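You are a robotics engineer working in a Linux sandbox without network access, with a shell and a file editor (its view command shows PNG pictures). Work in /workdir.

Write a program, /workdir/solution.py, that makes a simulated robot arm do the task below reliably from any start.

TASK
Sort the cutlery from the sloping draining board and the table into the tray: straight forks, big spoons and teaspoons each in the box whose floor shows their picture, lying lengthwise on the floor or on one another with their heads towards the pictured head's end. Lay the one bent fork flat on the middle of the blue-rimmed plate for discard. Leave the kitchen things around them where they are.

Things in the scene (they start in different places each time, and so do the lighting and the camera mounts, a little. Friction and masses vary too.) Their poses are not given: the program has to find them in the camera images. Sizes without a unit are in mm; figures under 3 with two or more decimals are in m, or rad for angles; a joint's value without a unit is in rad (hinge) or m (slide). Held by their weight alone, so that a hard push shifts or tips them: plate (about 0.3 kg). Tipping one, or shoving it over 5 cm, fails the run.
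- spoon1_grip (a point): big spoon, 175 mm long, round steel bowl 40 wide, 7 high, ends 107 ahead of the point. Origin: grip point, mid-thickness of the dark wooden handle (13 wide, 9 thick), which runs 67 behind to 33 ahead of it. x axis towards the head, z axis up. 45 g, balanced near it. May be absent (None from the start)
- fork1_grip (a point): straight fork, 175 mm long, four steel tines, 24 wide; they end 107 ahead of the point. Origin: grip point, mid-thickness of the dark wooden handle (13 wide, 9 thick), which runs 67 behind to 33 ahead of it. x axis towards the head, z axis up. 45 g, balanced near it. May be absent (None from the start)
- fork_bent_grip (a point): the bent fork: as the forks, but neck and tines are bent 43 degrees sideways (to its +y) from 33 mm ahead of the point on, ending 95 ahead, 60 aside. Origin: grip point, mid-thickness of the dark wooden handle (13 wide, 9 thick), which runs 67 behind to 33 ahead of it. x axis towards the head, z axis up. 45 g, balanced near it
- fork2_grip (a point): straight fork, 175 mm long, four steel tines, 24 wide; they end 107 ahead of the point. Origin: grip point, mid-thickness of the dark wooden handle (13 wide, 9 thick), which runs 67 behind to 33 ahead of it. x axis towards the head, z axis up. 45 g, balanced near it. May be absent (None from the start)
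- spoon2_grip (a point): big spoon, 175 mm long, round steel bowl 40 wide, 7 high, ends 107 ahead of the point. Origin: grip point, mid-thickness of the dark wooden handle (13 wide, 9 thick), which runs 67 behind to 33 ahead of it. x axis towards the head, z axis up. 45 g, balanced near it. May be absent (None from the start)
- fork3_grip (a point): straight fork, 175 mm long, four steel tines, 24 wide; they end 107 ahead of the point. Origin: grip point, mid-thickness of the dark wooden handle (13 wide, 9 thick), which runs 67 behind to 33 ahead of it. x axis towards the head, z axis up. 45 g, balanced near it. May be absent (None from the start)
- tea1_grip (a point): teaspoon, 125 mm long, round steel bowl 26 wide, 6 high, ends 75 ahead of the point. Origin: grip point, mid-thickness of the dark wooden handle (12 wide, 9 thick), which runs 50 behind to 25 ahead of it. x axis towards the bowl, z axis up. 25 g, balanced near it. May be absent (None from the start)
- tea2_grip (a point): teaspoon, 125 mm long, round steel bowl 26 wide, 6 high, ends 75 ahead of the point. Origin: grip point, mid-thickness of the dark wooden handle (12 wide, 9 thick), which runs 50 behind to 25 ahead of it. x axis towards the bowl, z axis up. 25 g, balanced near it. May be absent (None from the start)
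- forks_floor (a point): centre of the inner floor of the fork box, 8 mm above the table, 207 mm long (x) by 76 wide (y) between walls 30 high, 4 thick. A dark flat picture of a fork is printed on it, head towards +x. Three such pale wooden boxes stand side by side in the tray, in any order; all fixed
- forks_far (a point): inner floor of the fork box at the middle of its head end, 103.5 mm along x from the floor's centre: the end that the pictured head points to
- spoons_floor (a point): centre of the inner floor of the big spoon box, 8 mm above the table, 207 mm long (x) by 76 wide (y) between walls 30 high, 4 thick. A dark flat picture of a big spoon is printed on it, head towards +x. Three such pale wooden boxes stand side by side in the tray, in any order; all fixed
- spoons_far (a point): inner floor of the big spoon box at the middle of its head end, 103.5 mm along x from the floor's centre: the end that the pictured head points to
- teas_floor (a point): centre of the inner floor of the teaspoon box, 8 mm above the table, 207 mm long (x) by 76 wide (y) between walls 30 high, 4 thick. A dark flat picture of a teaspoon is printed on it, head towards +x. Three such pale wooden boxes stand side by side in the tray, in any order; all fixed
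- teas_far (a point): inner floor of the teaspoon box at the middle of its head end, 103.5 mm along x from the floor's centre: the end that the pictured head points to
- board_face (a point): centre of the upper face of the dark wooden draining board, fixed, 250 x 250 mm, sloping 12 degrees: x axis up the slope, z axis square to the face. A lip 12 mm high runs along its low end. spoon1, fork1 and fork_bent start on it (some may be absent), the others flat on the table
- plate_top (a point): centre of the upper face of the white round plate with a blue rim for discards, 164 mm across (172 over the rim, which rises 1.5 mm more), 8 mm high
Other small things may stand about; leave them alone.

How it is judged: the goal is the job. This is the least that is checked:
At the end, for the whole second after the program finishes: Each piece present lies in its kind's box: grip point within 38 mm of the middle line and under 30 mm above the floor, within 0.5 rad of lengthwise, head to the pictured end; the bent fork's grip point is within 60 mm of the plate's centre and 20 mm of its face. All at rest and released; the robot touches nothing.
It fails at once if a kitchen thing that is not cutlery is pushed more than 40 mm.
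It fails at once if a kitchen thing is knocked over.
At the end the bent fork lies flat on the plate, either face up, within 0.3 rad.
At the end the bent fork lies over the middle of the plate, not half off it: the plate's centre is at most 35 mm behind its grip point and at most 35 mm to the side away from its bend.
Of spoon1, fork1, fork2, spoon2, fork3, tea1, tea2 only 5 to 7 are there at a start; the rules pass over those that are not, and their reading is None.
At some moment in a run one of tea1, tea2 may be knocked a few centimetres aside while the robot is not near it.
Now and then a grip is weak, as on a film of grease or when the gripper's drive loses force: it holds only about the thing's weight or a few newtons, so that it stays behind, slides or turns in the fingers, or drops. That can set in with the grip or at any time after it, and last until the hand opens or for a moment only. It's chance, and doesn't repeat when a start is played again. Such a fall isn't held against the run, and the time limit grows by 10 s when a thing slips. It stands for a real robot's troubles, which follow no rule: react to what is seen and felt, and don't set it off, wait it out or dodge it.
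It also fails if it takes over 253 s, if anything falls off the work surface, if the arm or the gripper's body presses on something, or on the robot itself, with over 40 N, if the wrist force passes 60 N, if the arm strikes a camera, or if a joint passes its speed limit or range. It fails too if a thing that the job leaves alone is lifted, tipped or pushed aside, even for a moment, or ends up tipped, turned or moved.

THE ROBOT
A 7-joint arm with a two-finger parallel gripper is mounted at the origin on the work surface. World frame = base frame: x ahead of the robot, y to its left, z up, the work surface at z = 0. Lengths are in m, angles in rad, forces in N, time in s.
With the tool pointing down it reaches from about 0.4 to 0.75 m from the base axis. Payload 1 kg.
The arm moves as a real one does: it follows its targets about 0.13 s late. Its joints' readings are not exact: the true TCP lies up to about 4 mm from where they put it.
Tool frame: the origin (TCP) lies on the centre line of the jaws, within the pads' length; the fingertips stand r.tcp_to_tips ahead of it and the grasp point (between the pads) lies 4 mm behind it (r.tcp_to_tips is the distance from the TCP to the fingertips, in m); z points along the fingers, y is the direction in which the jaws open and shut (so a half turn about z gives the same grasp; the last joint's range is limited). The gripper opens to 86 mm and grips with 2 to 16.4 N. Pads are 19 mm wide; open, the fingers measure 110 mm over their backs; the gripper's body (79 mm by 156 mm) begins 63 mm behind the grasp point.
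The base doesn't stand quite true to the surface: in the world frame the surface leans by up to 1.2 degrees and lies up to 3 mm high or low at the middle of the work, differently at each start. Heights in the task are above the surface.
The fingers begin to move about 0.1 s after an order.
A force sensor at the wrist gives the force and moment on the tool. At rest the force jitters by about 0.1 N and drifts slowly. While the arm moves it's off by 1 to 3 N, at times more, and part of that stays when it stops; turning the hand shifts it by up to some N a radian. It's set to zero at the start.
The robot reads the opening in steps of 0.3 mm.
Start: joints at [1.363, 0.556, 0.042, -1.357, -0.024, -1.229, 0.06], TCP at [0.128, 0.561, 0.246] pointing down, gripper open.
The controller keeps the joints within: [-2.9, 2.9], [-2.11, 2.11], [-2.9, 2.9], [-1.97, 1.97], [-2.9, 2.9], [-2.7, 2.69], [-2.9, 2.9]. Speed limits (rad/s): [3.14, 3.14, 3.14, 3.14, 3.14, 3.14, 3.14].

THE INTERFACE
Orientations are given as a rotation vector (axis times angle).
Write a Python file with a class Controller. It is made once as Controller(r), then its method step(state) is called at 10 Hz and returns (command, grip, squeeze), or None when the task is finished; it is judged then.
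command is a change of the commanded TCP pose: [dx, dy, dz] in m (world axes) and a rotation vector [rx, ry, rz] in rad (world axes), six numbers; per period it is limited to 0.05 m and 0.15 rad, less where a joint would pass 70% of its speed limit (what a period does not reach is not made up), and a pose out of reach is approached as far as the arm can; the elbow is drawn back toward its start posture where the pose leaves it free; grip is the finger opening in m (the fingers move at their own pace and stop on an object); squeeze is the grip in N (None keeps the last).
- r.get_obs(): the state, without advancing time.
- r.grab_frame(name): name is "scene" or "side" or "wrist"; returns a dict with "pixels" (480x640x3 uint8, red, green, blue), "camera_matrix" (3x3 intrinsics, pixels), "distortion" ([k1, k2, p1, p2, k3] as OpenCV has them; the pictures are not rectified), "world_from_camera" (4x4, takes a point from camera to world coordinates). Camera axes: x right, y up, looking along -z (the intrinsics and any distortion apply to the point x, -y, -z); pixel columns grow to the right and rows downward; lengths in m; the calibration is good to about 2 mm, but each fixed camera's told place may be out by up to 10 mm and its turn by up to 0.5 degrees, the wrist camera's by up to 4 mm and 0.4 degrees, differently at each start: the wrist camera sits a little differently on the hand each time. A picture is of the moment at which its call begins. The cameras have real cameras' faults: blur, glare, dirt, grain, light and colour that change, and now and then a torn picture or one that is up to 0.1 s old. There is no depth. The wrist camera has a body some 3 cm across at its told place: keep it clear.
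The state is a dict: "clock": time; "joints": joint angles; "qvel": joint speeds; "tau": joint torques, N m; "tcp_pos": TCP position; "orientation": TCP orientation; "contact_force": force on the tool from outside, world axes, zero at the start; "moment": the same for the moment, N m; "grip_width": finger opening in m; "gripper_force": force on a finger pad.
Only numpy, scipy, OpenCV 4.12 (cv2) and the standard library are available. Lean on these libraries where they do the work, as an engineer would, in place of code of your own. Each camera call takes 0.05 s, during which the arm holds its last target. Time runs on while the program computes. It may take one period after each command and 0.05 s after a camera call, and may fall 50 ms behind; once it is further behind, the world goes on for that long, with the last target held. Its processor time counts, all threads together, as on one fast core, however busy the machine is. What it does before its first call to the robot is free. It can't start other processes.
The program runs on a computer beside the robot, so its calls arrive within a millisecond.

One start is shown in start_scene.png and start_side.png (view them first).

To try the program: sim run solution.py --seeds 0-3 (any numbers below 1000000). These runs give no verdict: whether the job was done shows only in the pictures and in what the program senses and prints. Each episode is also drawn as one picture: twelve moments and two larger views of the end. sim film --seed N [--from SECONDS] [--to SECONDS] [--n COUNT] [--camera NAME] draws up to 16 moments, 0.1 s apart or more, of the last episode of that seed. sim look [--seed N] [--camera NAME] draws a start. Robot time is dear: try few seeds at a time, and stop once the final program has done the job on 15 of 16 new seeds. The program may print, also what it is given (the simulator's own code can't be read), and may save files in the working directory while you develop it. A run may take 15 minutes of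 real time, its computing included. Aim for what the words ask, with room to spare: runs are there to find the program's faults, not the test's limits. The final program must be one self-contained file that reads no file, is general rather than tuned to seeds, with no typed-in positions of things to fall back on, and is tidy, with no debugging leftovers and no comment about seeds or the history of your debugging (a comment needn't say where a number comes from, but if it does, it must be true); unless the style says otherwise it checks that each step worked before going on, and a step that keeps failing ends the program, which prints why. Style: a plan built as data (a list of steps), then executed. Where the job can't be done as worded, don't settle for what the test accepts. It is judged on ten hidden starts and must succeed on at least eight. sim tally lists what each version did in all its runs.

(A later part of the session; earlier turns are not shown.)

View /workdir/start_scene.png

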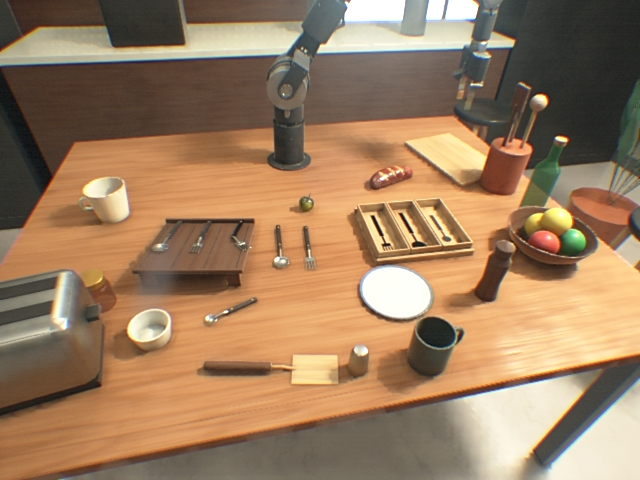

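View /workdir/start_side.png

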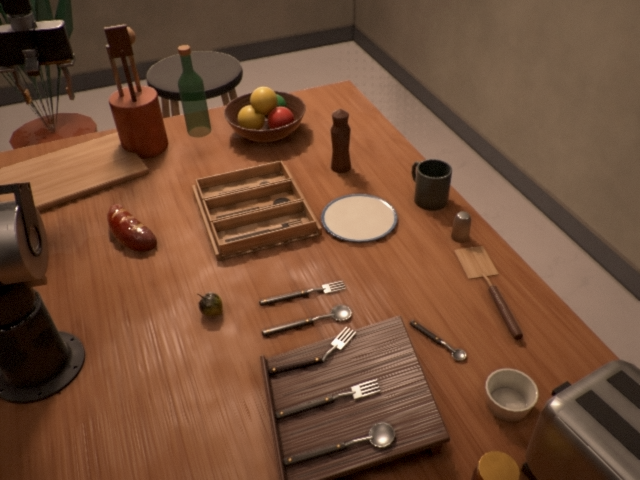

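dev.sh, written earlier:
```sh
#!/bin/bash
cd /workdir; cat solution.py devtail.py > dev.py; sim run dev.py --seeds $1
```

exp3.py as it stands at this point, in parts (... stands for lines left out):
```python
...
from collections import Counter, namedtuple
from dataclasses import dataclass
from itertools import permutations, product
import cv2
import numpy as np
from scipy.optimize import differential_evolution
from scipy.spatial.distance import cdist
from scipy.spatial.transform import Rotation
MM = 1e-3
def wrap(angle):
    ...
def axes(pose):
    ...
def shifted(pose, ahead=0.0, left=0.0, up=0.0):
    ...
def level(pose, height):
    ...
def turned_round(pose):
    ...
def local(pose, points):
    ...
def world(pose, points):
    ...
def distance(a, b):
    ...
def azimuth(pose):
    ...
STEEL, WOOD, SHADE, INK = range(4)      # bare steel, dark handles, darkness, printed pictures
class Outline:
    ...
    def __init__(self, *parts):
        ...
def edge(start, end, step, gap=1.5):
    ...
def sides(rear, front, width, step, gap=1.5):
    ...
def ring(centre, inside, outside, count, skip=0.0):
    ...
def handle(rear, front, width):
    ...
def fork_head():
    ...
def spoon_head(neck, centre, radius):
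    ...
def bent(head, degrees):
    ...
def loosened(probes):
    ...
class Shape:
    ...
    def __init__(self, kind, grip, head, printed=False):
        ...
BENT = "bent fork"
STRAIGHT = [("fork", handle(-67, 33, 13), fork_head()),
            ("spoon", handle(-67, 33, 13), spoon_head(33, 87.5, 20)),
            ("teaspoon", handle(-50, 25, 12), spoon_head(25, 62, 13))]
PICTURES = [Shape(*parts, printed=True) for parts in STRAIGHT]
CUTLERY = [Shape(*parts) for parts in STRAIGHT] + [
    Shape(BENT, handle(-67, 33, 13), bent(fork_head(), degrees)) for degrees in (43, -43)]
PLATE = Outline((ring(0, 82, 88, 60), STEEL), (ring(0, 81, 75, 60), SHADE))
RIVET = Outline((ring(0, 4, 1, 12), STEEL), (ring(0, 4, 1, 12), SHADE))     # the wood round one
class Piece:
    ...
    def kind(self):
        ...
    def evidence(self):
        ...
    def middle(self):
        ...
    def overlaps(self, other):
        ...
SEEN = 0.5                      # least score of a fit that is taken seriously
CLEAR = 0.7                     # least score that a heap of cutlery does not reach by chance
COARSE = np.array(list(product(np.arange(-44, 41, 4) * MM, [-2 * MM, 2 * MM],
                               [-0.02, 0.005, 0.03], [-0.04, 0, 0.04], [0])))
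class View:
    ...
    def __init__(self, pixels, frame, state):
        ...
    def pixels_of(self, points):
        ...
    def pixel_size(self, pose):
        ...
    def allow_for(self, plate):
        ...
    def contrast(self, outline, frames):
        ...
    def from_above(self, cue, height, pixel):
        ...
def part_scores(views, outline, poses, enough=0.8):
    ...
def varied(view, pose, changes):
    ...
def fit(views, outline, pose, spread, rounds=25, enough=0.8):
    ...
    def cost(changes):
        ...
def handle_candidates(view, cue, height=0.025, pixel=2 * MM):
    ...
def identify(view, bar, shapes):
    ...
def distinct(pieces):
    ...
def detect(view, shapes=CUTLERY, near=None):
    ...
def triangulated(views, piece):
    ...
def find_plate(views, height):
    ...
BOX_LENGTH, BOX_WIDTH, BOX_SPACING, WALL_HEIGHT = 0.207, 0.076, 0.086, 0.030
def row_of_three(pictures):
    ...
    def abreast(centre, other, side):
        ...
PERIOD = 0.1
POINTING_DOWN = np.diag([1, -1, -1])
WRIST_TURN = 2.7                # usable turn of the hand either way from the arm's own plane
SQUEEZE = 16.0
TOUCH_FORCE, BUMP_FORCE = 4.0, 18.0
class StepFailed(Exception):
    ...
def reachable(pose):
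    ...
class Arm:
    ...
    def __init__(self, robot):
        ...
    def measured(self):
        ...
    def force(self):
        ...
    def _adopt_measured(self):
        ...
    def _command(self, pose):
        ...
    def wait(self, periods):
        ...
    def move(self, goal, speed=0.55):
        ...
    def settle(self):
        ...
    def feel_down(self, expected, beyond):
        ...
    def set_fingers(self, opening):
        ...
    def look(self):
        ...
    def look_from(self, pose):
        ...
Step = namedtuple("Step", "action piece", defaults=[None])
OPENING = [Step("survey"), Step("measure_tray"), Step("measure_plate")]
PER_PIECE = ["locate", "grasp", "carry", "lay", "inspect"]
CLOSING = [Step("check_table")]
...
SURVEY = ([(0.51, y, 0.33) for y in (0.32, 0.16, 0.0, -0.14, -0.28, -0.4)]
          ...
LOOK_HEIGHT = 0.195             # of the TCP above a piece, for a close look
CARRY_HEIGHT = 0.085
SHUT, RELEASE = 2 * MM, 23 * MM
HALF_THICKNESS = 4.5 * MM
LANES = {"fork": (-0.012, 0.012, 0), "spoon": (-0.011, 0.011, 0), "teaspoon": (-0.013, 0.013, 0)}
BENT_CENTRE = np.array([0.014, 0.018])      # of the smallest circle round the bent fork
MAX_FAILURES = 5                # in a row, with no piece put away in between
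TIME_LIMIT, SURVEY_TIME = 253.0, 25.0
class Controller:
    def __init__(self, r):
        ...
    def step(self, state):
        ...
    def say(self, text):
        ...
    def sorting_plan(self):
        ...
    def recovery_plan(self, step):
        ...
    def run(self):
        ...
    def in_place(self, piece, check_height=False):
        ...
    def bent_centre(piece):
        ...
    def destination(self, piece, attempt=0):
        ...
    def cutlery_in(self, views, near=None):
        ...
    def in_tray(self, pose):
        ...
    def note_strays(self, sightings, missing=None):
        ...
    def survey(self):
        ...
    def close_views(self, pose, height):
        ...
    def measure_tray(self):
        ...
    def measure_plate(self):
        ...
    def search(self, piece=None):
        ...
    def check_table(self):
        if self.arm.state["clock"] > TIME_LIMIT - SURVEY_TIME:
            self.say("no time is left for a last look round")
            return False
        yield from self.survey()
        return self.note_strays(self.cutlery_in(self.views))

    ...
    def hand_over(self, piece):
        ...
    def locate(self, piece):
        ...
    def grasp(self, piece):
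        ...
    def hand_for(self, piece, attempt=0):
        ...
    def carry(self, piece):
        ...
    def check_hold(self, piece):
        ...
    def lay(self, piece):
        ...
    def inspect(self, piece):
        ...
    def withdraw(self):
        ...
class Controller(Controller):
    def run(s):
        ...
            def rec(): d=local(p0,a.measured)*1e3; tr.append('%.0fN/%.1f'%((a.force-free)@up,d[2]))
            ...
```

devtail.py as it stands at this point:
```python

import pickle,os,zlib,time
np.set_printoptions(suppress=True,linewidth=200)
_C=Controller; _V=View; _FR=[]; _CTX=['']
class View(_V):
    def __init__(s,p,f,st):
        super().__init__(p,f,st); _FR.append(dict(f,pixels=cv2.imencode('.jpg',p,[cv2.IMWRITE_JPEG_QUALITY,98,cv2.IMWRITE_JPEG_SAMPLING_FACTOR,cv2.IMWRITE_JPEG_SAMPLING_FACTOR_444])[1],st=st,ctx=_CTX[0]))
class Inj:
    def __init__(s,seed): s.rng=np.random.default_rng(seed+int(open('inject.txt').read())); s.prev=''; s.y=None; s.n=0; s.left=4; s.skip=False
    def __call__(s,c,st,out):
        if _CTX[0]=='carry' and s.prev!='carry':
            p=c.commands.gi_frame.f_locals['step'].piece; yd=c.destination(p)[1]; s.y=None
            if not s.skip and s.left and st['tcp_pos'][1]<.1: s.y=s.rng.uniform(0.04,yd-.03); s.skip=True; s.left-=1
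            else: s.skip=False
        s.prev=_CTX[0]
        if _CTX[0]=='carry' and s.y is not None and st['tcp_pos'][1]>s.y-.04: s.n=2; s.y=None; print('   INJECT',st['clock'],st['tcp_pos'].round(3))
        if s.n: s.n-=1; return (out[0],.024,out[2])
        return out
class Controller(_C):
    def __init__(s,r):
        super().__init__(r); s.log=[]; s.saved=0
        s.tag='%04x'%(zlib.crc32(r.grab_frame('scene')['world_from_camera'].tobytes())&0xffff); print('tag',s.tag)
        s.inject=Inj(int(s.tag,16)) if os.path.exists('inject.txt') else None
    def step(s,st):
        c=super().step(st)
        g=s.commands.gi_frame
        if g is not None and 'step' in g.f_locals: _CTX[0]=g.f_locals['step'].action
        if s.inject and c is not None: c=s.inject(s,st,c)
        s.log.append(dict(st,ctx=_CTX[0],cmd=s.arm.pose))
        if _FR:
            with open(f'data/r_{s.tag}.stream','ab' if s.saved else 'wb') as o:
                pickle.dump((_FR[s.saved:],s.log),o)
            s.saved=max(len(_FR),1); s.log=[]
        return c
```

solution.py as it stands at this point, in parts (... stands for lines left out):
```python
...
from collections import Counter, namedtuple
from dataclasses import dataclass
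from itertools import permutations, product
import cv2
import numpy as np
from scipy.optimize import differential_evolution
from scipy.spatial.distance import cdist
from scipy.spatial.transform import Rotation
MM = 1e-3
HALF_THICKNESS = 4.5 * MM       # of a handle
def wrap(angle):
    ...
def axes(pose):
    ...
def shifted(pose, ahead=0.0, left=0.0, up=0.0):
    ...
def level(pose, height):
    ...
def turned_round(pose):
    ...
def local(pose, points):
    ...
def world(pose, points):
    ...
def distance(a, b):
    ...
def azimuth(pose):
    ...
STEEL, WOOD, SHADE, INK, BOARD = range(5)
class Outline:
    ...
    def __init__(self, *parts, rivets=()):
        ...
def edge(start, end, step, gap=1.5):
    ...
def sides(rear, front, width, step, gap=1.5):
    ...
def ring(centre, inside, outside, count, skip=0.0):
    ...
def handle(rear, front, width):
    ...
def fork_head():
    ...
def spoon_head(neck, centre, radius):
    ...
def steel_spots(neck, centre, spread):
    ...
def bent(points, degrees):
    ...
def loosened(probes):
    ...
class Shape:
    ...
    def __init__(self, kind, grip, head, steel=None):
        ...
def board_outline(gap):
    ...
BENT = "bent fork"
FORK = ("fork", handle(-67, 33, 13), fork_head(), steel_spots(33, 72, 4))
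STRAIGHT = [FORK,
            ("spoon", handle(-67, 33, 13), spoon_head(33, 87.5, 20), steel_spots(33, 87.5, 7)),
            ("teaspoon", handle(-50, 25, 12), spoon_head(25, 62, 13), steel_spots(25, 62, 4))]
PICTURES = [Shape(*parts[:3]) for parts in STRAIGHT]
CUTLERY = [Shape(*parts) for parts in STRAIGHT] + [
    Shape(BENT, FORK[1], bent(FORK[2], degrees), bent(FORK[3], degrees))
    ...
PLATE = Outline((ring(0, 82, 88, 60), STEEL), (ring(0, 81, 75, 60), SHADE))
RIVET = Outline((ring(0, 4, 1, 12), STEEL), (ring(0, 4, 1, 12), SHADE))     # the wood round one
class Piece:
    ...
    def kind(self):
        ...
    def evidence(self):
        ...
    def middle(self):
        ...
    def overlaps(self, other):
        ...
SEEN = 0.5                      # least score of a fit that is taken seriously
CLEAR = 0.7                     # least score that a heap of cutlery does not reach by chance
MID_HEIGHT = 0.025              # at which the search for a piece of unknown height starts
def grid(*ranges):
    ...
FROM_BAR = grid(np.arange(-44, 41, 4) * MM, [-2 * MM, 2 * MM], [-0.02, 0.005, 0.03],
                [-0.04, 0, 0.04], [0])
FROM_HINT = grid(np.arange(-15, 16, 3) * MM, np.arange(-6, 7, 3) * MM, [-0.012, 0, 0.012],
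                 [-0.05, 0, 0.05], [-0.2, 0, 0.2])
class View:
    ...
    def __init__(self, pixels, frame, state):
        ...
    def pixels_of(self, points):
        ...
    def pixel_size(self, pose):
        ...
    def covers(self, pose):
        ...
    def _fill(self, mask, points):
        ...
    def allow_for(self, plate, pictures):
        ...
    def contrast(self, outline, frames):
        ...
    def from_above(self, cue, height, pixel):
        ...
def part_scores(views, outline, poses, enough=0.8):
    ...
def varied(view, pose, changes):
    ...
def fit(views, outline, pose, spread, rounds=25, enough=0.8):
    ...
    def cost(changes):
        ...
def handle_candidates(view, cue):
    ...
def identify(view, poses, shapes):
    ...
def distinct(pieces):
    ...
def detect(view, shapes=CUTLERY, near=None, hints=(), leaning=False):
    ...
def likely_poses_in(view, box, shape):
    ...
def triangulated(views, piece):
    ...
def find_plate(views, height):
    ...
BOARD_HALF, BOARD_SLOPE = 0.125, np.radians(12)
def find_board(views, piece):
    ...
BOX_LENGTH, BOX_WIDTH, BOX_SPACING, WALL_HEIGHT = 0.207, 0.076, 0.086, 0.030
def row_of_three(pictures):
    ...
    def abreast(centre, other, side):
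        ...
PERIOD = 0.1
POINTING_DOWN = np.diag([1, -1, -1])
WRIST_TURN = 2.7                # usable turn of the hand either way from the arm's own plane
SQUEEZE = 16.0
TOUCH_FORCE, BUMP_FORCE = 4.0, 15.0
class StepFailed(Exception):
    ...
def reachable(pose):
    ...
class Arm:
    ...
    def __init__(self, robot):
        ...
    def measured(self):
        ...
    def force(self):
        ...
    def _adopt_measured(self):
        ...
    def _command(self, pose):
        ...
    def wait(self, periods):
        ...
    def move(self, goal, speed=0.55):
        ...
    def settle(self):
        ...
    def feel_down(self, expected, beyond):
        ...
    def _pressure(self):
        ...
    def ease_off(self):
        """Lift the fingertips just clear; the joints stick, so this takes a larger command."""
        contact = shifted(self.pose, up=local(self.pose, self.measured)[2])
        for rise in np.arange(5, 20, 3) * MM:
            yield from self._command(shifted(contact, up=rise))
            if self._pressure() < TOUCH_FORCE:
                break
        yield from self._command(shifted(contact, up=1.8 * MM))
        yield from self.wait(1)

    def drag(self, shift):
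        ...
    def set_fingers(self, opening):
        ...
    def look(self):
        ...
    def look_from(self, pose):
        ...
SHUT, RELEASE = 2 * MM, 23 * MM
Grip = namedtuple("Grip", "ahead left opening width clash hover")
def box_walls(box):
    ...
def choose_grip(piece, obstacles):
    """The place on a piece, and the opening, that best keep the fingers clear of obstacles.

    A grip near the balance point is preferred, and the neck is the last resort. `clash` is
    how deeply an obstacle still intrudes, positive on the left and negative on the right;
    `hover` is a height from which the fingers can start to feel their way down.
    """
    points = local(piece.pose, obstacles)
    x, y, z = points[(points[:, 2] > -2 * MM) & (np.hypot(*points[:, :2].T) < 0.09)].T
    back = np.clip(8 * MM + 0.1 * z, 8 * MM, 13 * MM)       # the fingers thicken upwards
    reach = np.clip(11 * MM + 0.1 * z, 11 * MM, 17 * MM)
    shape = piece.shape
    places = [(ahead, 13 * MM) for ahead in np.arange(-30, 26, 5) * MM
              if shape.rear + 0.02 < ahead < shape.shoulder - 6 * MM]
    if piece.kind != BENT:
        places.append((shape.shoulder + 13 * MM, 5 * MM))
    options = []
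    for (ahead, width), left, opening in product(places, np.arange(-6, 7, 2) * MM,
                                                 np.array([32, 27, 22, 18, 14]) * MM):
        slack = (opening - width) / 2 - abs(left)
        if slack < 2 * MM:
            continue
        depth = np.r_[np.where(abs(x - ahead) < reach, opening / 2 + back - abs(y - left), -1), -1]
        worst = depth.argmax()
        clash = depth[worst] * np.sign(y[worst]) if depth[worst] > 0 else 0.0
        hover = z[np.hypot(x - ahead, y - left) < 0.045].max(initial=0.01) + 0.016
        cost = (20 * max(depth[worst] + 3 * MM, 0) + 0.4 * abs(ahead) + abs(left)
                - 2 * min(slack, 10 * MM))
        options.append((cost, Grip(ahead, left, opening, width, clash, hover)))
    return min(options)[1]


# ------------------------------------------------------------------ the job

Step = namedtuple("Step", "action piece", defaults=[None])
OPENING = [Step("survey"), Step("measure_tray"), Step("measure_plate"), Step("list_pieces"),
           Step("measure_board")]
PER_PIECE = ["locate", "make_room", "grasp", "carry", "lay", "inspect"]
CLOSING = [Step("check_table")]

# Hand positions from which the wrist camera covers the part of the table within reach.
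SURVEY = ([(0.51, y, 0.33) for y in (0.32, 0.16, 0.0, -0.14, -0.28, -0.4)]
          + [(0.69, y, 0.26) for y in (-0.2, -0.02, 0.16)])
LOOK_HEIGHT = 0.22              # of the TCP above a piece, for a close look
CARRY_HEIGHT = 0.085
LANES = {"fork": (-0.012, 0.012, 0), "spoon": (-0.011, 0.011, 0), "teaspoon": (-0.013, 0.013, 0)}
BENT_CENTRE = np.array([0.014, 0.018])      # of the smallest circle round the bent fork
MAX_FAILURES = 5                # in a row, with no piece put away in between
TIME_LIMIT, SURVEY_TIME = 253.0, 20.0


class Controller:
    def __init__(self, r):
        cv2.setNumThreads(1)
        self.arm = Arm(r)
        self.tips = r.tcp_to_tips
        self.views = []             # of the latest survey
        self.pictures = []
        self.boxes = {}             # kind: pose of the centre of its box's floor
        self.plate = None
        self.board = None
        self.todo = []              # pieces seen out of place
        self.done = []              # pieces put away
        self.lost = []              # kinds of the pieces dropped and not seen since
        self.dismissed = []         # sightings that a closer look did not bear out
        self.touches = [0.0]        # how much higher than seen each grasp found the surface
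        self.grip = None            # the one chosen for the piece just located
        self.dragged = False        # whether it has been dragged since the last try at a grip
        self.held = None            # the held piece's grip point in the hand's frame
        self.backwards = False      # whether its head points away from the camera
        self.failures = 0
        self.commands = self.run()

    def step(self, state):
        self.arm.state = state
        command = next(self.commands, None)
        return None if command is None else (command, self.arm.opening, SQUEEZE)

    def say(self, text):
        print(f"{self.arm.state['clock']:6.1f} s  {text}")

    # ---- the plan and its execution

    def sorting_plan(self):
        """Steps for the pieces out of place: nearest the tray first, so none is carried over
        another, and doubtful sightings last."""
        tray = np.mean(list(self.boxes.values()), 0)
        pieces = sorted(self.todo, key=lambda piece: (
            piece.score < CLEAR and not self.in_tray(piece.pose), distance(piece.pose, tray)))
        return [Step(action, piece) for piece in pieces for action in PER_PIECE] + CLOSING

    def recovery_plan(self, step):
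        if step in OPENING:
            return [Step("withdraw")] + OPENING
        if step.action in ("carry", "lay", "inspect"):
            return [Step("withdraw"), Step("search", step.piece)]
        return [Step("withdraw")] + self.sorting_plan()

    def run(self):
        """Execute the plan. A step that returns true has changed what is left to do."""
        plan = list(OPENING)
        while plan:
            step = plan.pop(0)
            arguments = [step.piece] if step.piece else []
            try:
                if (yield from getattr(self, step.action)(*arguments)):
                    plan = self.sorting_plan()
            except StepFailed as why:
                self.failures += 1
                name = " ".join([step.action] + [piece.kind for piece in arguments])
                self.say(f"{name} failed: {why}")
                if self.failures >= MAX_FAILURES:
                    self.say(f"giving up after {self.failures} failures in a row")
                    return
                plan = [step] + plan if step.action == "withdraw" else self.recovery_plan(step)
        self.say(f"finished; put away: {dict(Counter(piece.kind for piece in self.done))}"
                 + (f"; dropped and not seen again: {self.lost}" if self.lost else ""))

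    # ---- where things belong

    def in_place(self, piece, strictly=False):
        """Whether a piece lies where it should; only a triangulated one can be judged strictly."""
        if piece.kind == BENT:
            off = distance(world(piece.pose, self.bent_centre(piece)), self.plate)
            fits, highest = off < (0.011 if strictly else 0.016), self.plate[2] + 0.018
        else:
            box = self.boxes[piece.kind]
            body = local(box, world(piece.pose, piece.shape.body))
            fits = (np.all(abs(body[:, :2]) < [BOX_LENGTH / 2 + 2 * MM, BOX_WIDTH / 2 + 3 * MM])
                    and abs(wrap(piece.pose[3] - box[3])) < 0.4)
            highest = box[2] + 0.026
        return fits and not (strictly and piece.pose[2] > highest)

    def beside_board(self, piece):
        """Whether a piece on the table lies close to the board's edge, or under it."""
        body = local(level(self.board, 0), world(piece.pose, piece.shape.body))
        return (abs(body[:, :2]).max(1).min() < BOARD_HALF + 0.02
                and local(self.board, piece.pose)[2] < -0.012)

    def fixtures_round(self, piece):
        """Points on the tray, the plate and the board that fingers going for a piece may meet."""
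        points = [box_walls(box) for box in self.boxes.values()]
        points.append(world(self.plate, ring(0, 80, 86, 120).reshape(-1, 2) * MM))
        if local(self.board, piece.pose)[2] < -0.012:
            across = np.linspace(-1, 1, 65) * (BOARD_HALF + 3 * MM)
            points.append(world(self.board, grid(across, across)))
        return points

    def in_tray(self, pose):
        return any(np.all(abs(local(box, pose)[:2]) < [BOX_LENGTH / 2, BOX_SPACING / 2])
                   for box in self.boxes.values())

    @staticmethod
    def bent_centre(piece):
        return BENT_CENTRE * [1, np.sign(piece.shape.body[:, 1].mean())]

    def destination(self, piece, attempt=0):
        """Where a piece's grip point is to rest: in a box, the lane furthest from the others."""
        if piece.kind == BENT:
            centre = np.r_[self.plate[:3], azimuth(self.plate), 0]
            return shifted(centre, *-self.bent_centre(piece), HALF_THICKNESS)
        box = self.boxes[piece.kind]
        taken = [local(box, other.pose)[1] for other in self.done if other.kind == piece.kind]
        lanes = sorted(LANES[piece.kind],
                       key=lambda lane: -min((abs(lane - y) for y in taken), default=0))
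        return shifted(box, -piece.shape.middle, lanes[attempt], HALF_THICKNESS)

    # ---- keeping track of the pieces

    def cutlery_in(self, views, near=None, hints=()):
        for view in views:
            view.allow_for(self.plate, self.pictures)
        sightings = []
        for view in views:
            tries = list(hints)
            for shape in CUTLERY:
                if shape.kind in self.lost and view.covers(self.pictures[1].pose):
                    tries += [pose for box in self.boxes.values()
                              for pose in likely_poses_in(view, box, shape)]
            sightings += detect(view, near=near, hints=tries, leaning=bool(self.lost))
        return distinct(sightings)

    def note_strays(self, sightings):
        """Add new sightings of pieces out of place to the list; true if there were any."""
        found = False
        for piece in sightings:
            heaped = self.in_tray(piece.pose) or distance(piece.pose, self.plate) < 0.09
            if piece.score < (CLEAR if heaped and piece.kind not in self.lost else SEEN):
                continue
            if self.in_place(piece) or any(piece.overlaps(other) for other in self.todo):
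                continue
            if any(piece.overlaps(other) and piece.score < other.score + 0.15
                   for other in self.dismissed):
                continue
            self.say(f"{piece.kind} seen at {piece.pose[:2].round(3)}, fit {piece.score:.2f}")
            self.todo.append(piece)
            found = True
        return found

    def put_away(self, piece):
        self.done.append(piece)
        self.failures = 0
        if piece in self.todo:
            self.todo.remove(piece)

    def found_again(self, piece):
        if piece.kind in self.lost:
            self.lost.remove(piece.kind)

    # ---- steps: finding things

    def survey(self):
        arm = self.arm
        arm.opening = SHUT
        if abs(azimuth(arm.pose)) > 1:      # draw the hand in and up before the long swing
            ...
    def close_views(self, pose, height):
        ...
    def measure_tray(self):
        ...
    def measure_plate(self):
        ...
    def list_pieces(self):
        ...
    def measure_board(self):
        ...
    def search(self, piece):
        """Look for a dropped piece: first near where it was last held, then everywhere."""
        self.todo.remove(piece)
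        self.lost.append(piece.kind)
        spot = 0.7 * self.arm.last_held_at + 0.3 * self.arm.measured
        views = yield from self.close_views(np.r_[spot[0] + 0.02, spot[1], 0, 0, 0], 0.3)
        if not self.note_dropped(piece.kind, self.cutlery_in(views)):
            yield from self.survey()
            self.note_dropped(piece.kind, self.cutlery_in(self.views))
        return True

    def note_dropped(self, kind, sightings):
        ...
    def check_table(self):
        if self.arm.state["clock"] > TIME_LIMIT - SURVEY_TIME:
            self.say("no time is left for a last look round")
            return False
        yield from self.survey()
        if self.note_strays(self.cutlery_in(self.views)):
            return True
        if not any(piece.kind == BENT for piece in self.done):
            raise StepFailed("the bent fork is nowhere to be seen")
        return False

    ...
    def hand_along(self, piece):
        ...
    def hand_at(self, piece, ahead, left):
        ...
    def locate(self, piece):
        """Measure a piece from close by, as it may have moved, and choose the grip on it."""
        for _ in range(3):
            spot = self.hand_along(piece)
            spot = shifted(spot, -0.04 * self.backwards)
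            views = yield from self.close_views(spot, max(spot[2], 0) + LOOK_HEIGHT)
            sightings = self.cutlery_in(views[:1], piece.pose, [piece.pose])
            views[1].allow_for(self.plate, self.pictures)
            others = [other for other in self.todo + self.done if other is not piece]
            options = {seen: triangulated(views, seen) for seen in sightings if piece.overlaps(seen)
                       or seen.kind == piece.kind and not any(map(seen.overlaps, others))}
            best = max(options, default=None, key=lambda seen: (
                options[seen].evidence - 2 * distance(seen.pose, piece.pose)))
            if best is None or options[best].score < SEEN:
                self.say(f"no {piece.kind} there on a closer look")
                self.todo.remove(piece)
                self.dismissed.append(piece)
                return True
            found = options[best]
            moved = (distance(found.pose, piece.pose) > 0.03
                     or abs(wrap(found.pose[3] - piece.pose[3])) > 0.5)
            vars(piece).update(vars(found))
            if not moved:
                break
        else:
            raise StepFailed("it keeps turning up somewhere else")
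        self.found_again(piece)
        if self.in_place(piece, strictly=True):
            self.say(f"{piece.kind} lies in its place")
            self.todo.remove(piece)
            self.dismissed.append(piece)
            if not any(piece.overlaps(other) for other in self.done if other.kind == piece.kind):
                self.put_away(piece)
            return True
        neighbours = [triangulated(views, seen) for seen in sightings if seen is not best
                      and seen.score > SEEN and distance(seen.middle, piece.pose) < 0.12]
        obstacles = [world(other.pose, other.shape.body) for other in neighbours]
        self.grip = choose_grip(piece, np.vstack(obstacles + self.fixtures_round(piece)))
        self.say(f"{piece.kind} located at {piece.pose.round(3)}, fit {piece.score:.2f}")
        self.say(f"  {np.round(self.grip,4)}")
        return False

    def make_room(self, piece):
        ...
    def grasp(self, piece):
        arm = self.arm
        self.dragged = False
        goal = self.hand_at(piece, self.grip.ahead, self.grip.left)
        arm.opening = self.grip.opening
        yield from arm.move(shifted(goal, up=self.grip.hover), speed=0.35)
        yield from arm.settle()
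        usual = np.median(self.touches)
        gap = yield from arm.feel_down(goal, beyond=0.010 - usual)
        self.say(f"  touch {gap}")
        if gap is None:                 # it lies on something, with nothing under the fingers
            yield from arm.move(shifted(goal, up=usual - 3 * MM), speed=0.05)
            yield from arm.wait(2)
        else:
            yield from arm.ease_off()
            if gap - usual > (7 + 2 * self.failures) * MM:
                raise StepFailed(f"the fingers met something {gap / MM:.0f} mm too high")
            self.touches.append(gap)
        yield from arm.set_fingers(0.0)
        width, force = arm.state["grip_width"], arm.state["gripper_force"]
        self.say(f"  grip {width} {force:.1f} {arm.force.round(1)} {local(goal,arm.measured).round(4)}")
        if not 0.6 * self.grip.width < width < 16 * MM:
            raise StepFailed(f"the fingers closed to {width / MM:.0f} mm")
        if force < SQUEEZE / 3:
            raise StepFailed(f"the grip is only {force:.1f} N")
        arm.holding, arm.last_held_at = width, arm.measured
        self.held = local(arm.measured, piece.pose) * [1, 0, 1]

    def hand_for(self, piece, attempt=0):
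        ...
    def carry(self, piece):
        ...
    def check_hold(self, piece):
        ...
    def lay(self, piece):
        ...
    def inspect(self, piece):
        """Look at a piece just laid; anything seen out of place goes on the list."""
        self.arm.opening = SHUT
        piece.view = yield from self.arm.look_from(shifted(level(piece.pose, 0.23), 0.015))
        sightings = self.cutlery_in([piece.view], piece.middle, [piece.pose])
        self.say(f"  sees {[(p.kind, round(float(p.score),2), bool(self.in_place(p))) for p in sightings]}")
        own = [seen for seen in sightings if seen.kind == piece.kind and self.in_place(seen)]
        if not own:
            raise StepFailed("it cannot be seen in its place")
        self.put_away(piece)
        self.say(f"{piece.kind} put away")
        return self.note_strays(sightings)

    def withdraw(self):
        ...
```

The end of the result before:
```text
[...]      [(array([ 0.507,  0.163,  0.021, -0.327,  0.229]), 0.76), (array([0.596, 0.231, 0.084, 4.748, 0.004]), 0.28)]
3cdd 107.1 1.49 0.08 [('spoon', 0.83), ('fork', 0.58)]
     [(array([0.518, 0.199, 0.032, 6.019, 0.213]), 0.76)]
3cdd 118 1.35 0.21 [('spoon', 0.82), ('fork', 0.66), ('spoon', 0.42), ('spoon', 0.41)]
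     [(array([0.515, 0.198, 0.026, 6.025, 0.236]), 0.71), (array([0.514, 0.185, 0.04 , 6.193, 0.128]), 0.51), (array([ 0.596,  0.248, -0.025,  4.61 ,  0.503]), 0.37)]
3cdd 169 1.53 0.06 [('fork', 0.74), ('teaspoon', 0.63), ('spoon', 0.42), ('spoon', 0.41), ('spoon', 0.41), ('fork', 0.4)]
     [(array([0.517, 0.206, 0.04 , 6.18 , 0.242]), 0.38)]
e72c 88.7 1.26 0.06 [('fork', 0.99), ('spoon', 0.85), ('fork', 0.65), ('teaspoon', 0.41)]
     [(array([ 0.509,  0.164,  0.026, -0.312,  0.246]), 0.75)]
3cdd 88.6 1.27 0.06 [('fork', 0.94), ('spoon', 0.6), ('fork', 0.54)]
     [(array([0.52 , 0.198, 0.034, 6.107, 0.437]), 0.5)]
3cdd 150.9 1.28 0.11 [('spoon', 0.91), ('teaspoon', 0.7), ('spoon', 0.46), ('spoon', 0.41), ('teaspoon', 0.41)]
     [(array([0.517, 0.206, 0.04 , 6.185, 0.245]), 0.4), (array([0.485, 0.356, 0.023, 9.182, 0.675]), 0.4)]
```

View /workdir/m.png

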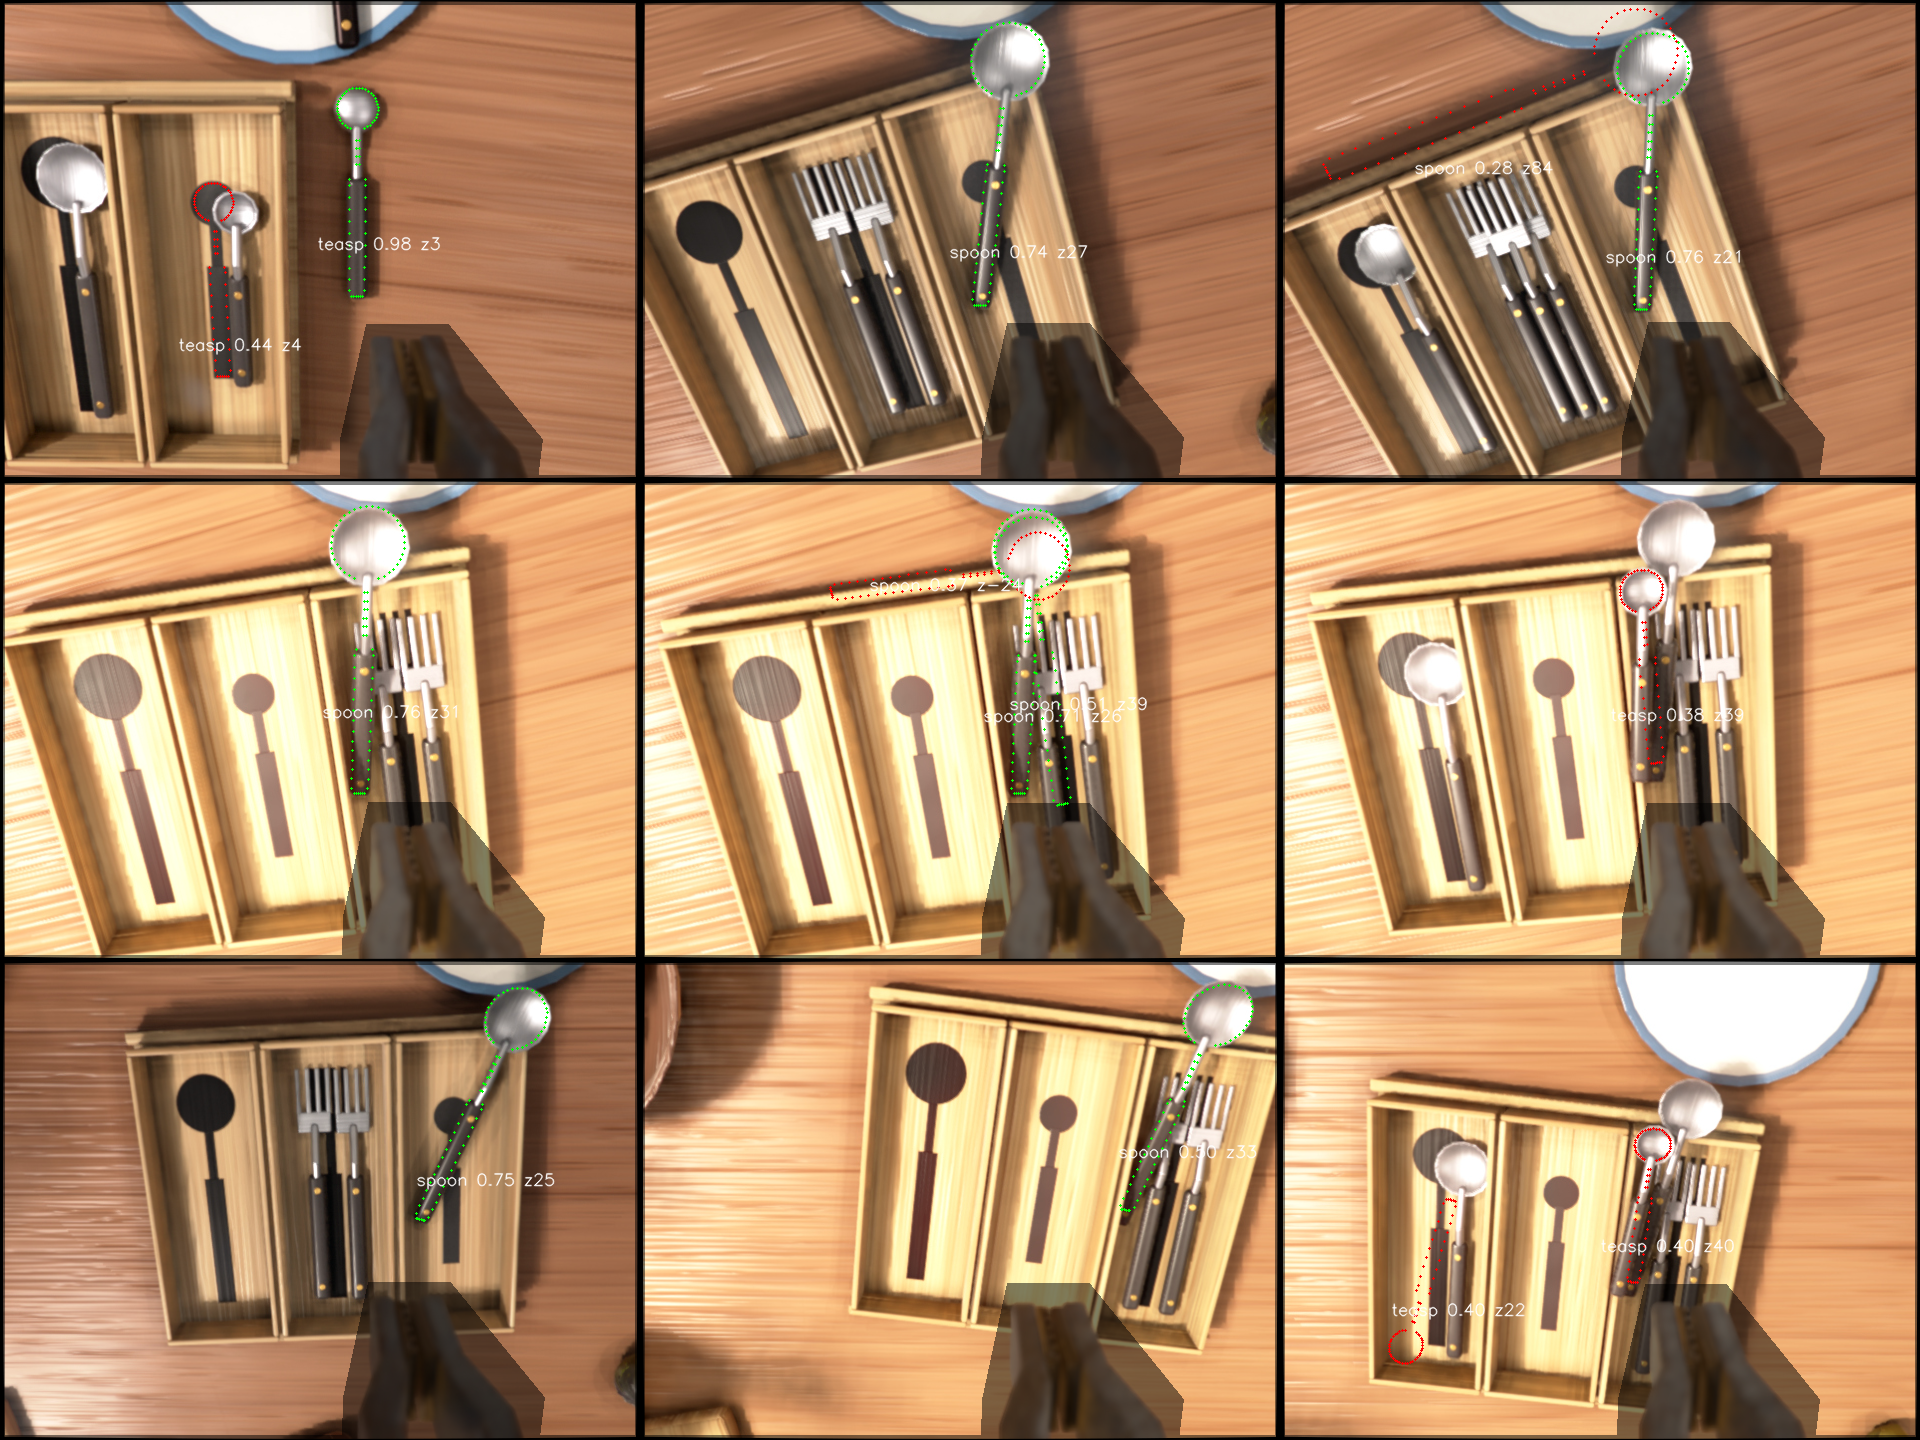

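```bash
cd /workdir; python3 - <<'E'
exec(open('ed.py').read())
rep('''        self.lost = []              # kinds of the pieces dropped and not seen since
''','''        self.owed = {}              # kind: how many were known of when one was dropped
''')
between('    def found_again(','    # ---- steps: finding','''    def count(self, kind):
        return sum(piece.kind == kind for piece in self.done + self.todo)

    @property
    def lost(self):
        """The kinds of which a piece was dropped and has not been seen since."""
        return [kind for kind, owed in self.owed.items() if self.count(kind) < owed]

''')
rep('''        self.found_again(piece)
''','')
rep('''        self.todo.remove(piece)
        self.lost.append(piece.kind)
''','''        self.owed[piece.kind] = max(self.count(piece.kind), self.owed.get(piece.kind, 0))
        self.todo.remove(piece)
''')
rep('''        found = False
        for piece in sightings:''','''        found, lost = False, self.lost
        for piece in sightings:''')
rep('piece.kind not in self.lost else SEEN','piece.kind not in lost else SEEN')
rep('''            if any(piece.overlaps(other) and piece.score < other.score + 0.15
                   for other in self.dismissed):
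                continue
''','''            looks = sum(piece.overlaps(other) and piece.score < other.score + 0.15
                        for other in self.dismissed)
            if looks >= (2 if piece.kind in lost else 1):
                continue
''')
rep('''        if self.note_strays(self.cutlery_in(self.views)):
            return True
        if not any(piece.kind == BENT for piece in self.done):
            raise StepFailed("the bent fork is nowhere to be seen")
        return False
''','''        return self.note_strays(self.cutlery_in(self.views))
''')
rep('253.0, 20.0','253.0, 30.0')
rep('''        obstacles = [world(other.pose, other.shape.body) for other in neighbours]
''','''        obstacles = [world(other.pose, other.shape.body) for other in neighbours
                     if other.score > CLEAR]
''')
between('        usual = np.median(self.touches)','        yield from arm.set_fingers(0.0)','''        usual = np.median(self.touches)
        propped = self.below_board(piece) and piece.pose[2] > self.plate[2] + 0.018
        gap = yield from arm.feel_down(goal, beyond=(2 if propped else 10) * MM - usual)
        self.say(f"  touch {gap}")
        if gap is None:                 # it lies on something, with nothing under the fingers
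            yield from arm.wait(2)
        else:
            yield from arm.ease_off()
            if gap - usual > (7 + 2 * self.failures) * MM:
                raise StepFailed(f"the fingers met something {gap / MM:.0f} mm too high")
            self.touches.append(gap)
''')
between('    def beside_board(','    def fixtures_round','''    def on_board(self, piece):
        ahead, left, up = local(self.board, piece.pose)
        return max(abs(ahead), abs(left)) < BOARD_HALF and up > -0.012

    def beside_board(self, piece):
        """Whether a piece on the table lies close to the board's edge, or under it."""
        body = local(level(self.board, 0), world(piece.pose, piece.shape.body))
        return abs(body[:, :2]).max(1).min() < BOARD_HALF + 0.02 and not self.on_board(piece)

''')
rep('        if local(self.board, piece.pose)[2] < -0.012:\n','        if not self.on_board(piece):\n')
rep('self.below_board(piece) and','not self.on_board(piece) and')
rep('up=1.8 * MM','up=2.3 * MM')
rep('''        own = [seen for seen in sightings if seen.kind == piece.kind and self.in_place(seen)]
        if not own:
''','''        own = [seen for seen in sightings if seen.kind == piece.kind and self.in_place(seen)
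               and distance(seen.pose, piece.pose) < 0.03]
        if not own:
''')
save()
E
sed -i 's/s.left=4/s.left=2/; s/s.rng.uniform(0.04,yd-.03)/s.rng.uniform(0.08,max(.1,yd-.03))/; s/if not s.skip and s.left and/if not s.skip and s.left and s.rng.random()<.5 and/' devtail.py
./dev.sh 30-33 > o.txt; grep -v -e ' box at' -e held -e ' sees ' -e '^ *1[89]\.. s .*seen' -e '  grip 0' -e '0.032 0.013 0.    0.026' -e 'touch -\?0.00' o.txt | cut -c1-170
```

```text
seed 30: ran (187.2 s, 19.65 s of it while the program computed)
  peaks (forces smoothed over 0.04 s; joint_speed as a share of its limit): {'wrist_N': 14.75, 'joint_speed': 0.35}
  printed:
    tag 7f4a
      17.9 s  plate at [0.694 0.113 0.001]
      22.6 s  board at [ 0.476 -0.303  0.034], heading -0.15 0.89
      24.9 s  fork located at [ 0.489  0.043 -0.005  0.125  0.021], fit 1.00
       INJECT 30.7167 [0.482 0.215 0.087]
      31.2 s  carry fork failed: it slipped out of the fingers
      34.7 s  fork seen at [0.465 0.288], fit 0.96
      38.9 s  fork located at [ 0.466  0.288  0.017 -0.003  0.234], fit 0.96
      38.9 s    [ 0.046  -0.002   0.014   0.005   0.0027  0.0289]
      44.4 s  dragged the fork aside
      46.5 s  fork located at [ 0.467  0.266  0.014 -0.058  0.222], fit 0.96
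      46.5 s    [0.    0.    0.032 0.013 0.    0.041]
      50.7 s    touch None
      58.5 s  fork put away
      61.4 s  spoon located at [ 0.477 -0.025  0.001  6.189  0.052], fit 0.99
      64.6 s    touch -7.576550809076592e-05
       INJECT 67.1583 [0.482 0.09  0.087]
      67.7 s  carry spoon failed: it slipped out of the fingers
      71.0 s  spoon seen at [0.474 0.168], fit 0.96
      75.4 s  spoon located at [ 0.474  0.169  0.02  -0.003  0.208], fit 0.90
      75.4 s    [0.     0.     0.032  0.013  0.     0.0337]
      79.1 s    touch None
      87.0 s  spoon put away
      90.1 s  fork located at [ 0.489 -0.106 -0.004  0.093  0.02 ], fit 1.00
     102.7 s  fork put away
     107.9 s  teaspoon located at [ 0.683 -0.06   0.001  5.067  0.063], fit 0.89
     121.2 s  teaspoon put away
     124.8 s  bent fork located at [ 0.466 -0.222  0.033  6.031  0.226], fit 0.96
     137.3 s  bent fork put away
     140.4 s  fork located at [ 0.456 -0.304  0.036  6.135  0.231], fit 0.98
     153.2 s  fork put away
     157.5 s  spoon located at [ 0.445 -0.384  0.039  6.067  0.235], fit 0.99
     170.6 s  spoon put away
     182.9 s  finished; put away: {'fork': 3, 'spoon': 2, 'teaspoon': 1, 'bent fork': 1}
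seed 31: ran (189.29 s, 28.59 s of it while the program computed)
  peaks (forces smoothed over 0.04 s; joint_speed as a share of its limit): {'wrist_N': 16.66, 'joint_speed': 0.36}
  printed:
    tag ce39
      17.8 s  plate at [0.698 0.135 0.012]
      22.2 s  board at [ 0.45  -0.299  0.033], heading -0.02 0.50
      24.3 s  fork located at [0.484 0.038 0.001 6.208 0.02 ], fit 0.93
       INJECT 29.7667 [0.482 0.066 0.085]
      30.3 s  carry fork failed: it slipped out of the fingers
      33.7 s  fork seen at [0.488 0.074], fit 0.93
      37.6 s  fork located at [0.482 0.064 0.006 6.082 0.064], fit 0.74
      37.6 s    [0.     0.     0.032  0.013  0.     0.0528]
      50.2 s  fork put away
      52.6 s  fork located at [ 0.451 -0.027  0.001 -0.025  0.003], fit 0.93
       INJECT 58.2333 [0.474 0.096 0.087]
      58.7 s  carry fork failed: it slipped out of the fingers
      76.1 s  teaspoon seen at [ 0.65  -0.249], fit 0.93
      84.6 s  spoon located at [ 0.478 -0.109  0.005  0.144  0.028], fit 0.96
      97.2 s  spoon put away
     101.1 s  bent fork located at [ 0.435 -0.225  0.037  0.014  0.231], fit 0.91
     115.0 s  bent fork put away
     119.3 s  no teaspoon there on a closer look
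     121.4 s  teaspoon located at [ 0.648 -0.249  0.006  5.57   0.007], fit 0.93
     134.8 s  teaspoon put away
     138.6 s  spoon located at [ 0.439 -0.298  0.041  0.028  0.224], fit 0.93
     151.9 s  spoon put away
     156.9 s  fork located at [ 0.43  -0.38   0.038  6.142  0.225], fit 0.94
     170.0 s  fork put away
     183.2 s  finished; put away: {'fork': 2, 'spoon': 2, 'bent fork': 1, 'teaspoon': 1}; dropped and not seen again: ['fork']
seed 32: ran (227.92 s, 35.42 s of it while the program computed)
  peaks (forces smoothed over 0.04 s; joint_speed as a share of its limit): {'wrist_N': 18.66, 'joint_speed': 0.54}
  printed:
    tag 17d2
      17.8 s  plate at [0.692 0.137 0.01 ]
      22.0 s  board at [ 0.471 -0.312  0.038], heading -0.00 0.82
      24.0 s  fork located at [0.461 0.043 0.003 6.188 0.028], fit 0.99
       INJECT 28.2167 [0.46  0.044 0.008]
      28.7 s  carry fork failed: it slipped out of the fingers
      32.4 s  fork seen at [0.461 0.045], fit 1.00
      32.4 s  fork seen at [0.462 0.237], fit 0.61
      36.7 s  no fork there on a closer look
      39.5 s  fork located at [0.462 0.045 0.004 6.182 0.025], fit 0.99
      42.9 s    touch -1.7499549343124805e-05
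      51.9 s  fork put away
      54.6 s  fork located at [ 0.46  -0.032  0.003  6.184  0.02 ], fit 0.99
       INJECT 60.425 [0.456 0.096 0.087]
      60.9 s  carry fork failed: it slipped out of the fingers
      78.3 s  teaspoon seen at [ 0.644 -0.046], fit 0.93
      87.9 s  teaspoon located at [ 0.646 -0.046  0.005  5.189  0.019], fit 0.92
     101.6 s  teaspoon put away
     105.1 s  spoon located at [ 0.48  -0.096  0.007 -0.035  0.023], fit 0.97
     117.7 s  spoon put away
     123.4 s  no teaspoon there on a closer look
     127.4 s  spoon located at [ 0.416 -0.238  0.034  6.206  0.203], fit 0.97
     141.8 s  spoon put away
     146.6 s  teaspoon located at [ 0.678 -0.249  0.006  0.933  0.019], fit 0.98
     160.7 s  teaspoon put away
     165.0 s  bent fork located at [ 0.415 -0.313  0.033  6.1    0.226], fit 0.96
     178.3 s  inspect bent fork failed: it cannot be seen in its place
     194.4 s  fork seen at [0.454 0.158], fit 0.51
     204.0 s  no fork there on a closer look
     208.3 s  fork located at [ 0.415 -0.398  0.033  6.232  0.223], fit 0.96
     222.0 s  fork put away
     225.6 s  no bent fork there on a closer look
     225.6 s  no time is left for a last look round
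     225.6 s  finished; put away: {'fork': 2, 'teaspoon': 2, 'spoon': 2}; dropped and not seen again: ['fork', 'bent fork']
seed 33: ran (170.82 s, 18.68 s of it while the program computed)
  peaks (forces smoothed over 0.04 s; joint_speed as a share of its limit): {'wrist_N': 15.63, 'joint_speed': 0.46}
  printed:
    tag 7fc3
      17.9 s  plate at [0.7   0.115 0.006]
      22.2 s  board at [ 0.479 -0.31   0.036], heading 0.07 0.93
      24.2 s  spoon located at [ 0.469  0.045  0.005 -0.045  0.01 ], fit 0.99
      36.5 s  spoon put away
      39.2 s  fork located at [ 0.467 -0.024  0.     6.187 -0.012], fit 0.99
       INJECT 44.7417 [0.474 0.071 0.088]
      45.2 s  carry fork failed: it slipped out of the fingers
      48.6 s  fork seen at [0.473 0.063], fit 0.99
      52.5 s  fork located at [0.472 0.061 0.003 6.138 0.04 ], fit 0.99
      61.4 s    touch -2.723917854878521e-05
      64.2 s  fork put away
      67.0 s  fork located at [ 0.472 -0.1    0.     6.144 -0.016], fit 0.99
      79.0 s  fork put away
      85.0 s  teaspoon located at [ 0.632 -0.017 -0.     0.662  0.008], fit 0.98
      98.1 s  teaspoon put away
     101.7 s  fork located at [ 0.417 -0.236  0.033  0.112  0.202], fit 0.98
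     115.6 s  fork put away
     120.8 s  teaspoon located at [ 0.666 -0.239 -0.001  5.037  0.022], fit 0.97
       INJECT 127.55 [0.546 0.284 0.085]
     128.1 s  carry teaspoon failed: it slipped out of the fingers
     131.6 s  spoon seen at [0.479 0.247], fit 0.77
     135.6 s  spoon lies in its place
     137.9 s  teaspoon lies in its place
     141.7 s  bent fork located at [ 0.423 -0.31   0.033  0.028  0.193], fit 0.96
     154.8 s  bent fork put away
     166.4 s  finished; put away: {'spoon': 1, 'fork': 3, 'teaspoon': 2, 'bent fork': 1}
seed 30 drawn, picture: /workdir/pics/film_28_30.png
seed 31 drawn, picture: /workdir/pics/film_28_31.png
seed 32 drawn, picture: /workdir/pics/film_28_32.png
seed 33 drawn, picture: /workdir/pics/film_28_33.png
4 run
```

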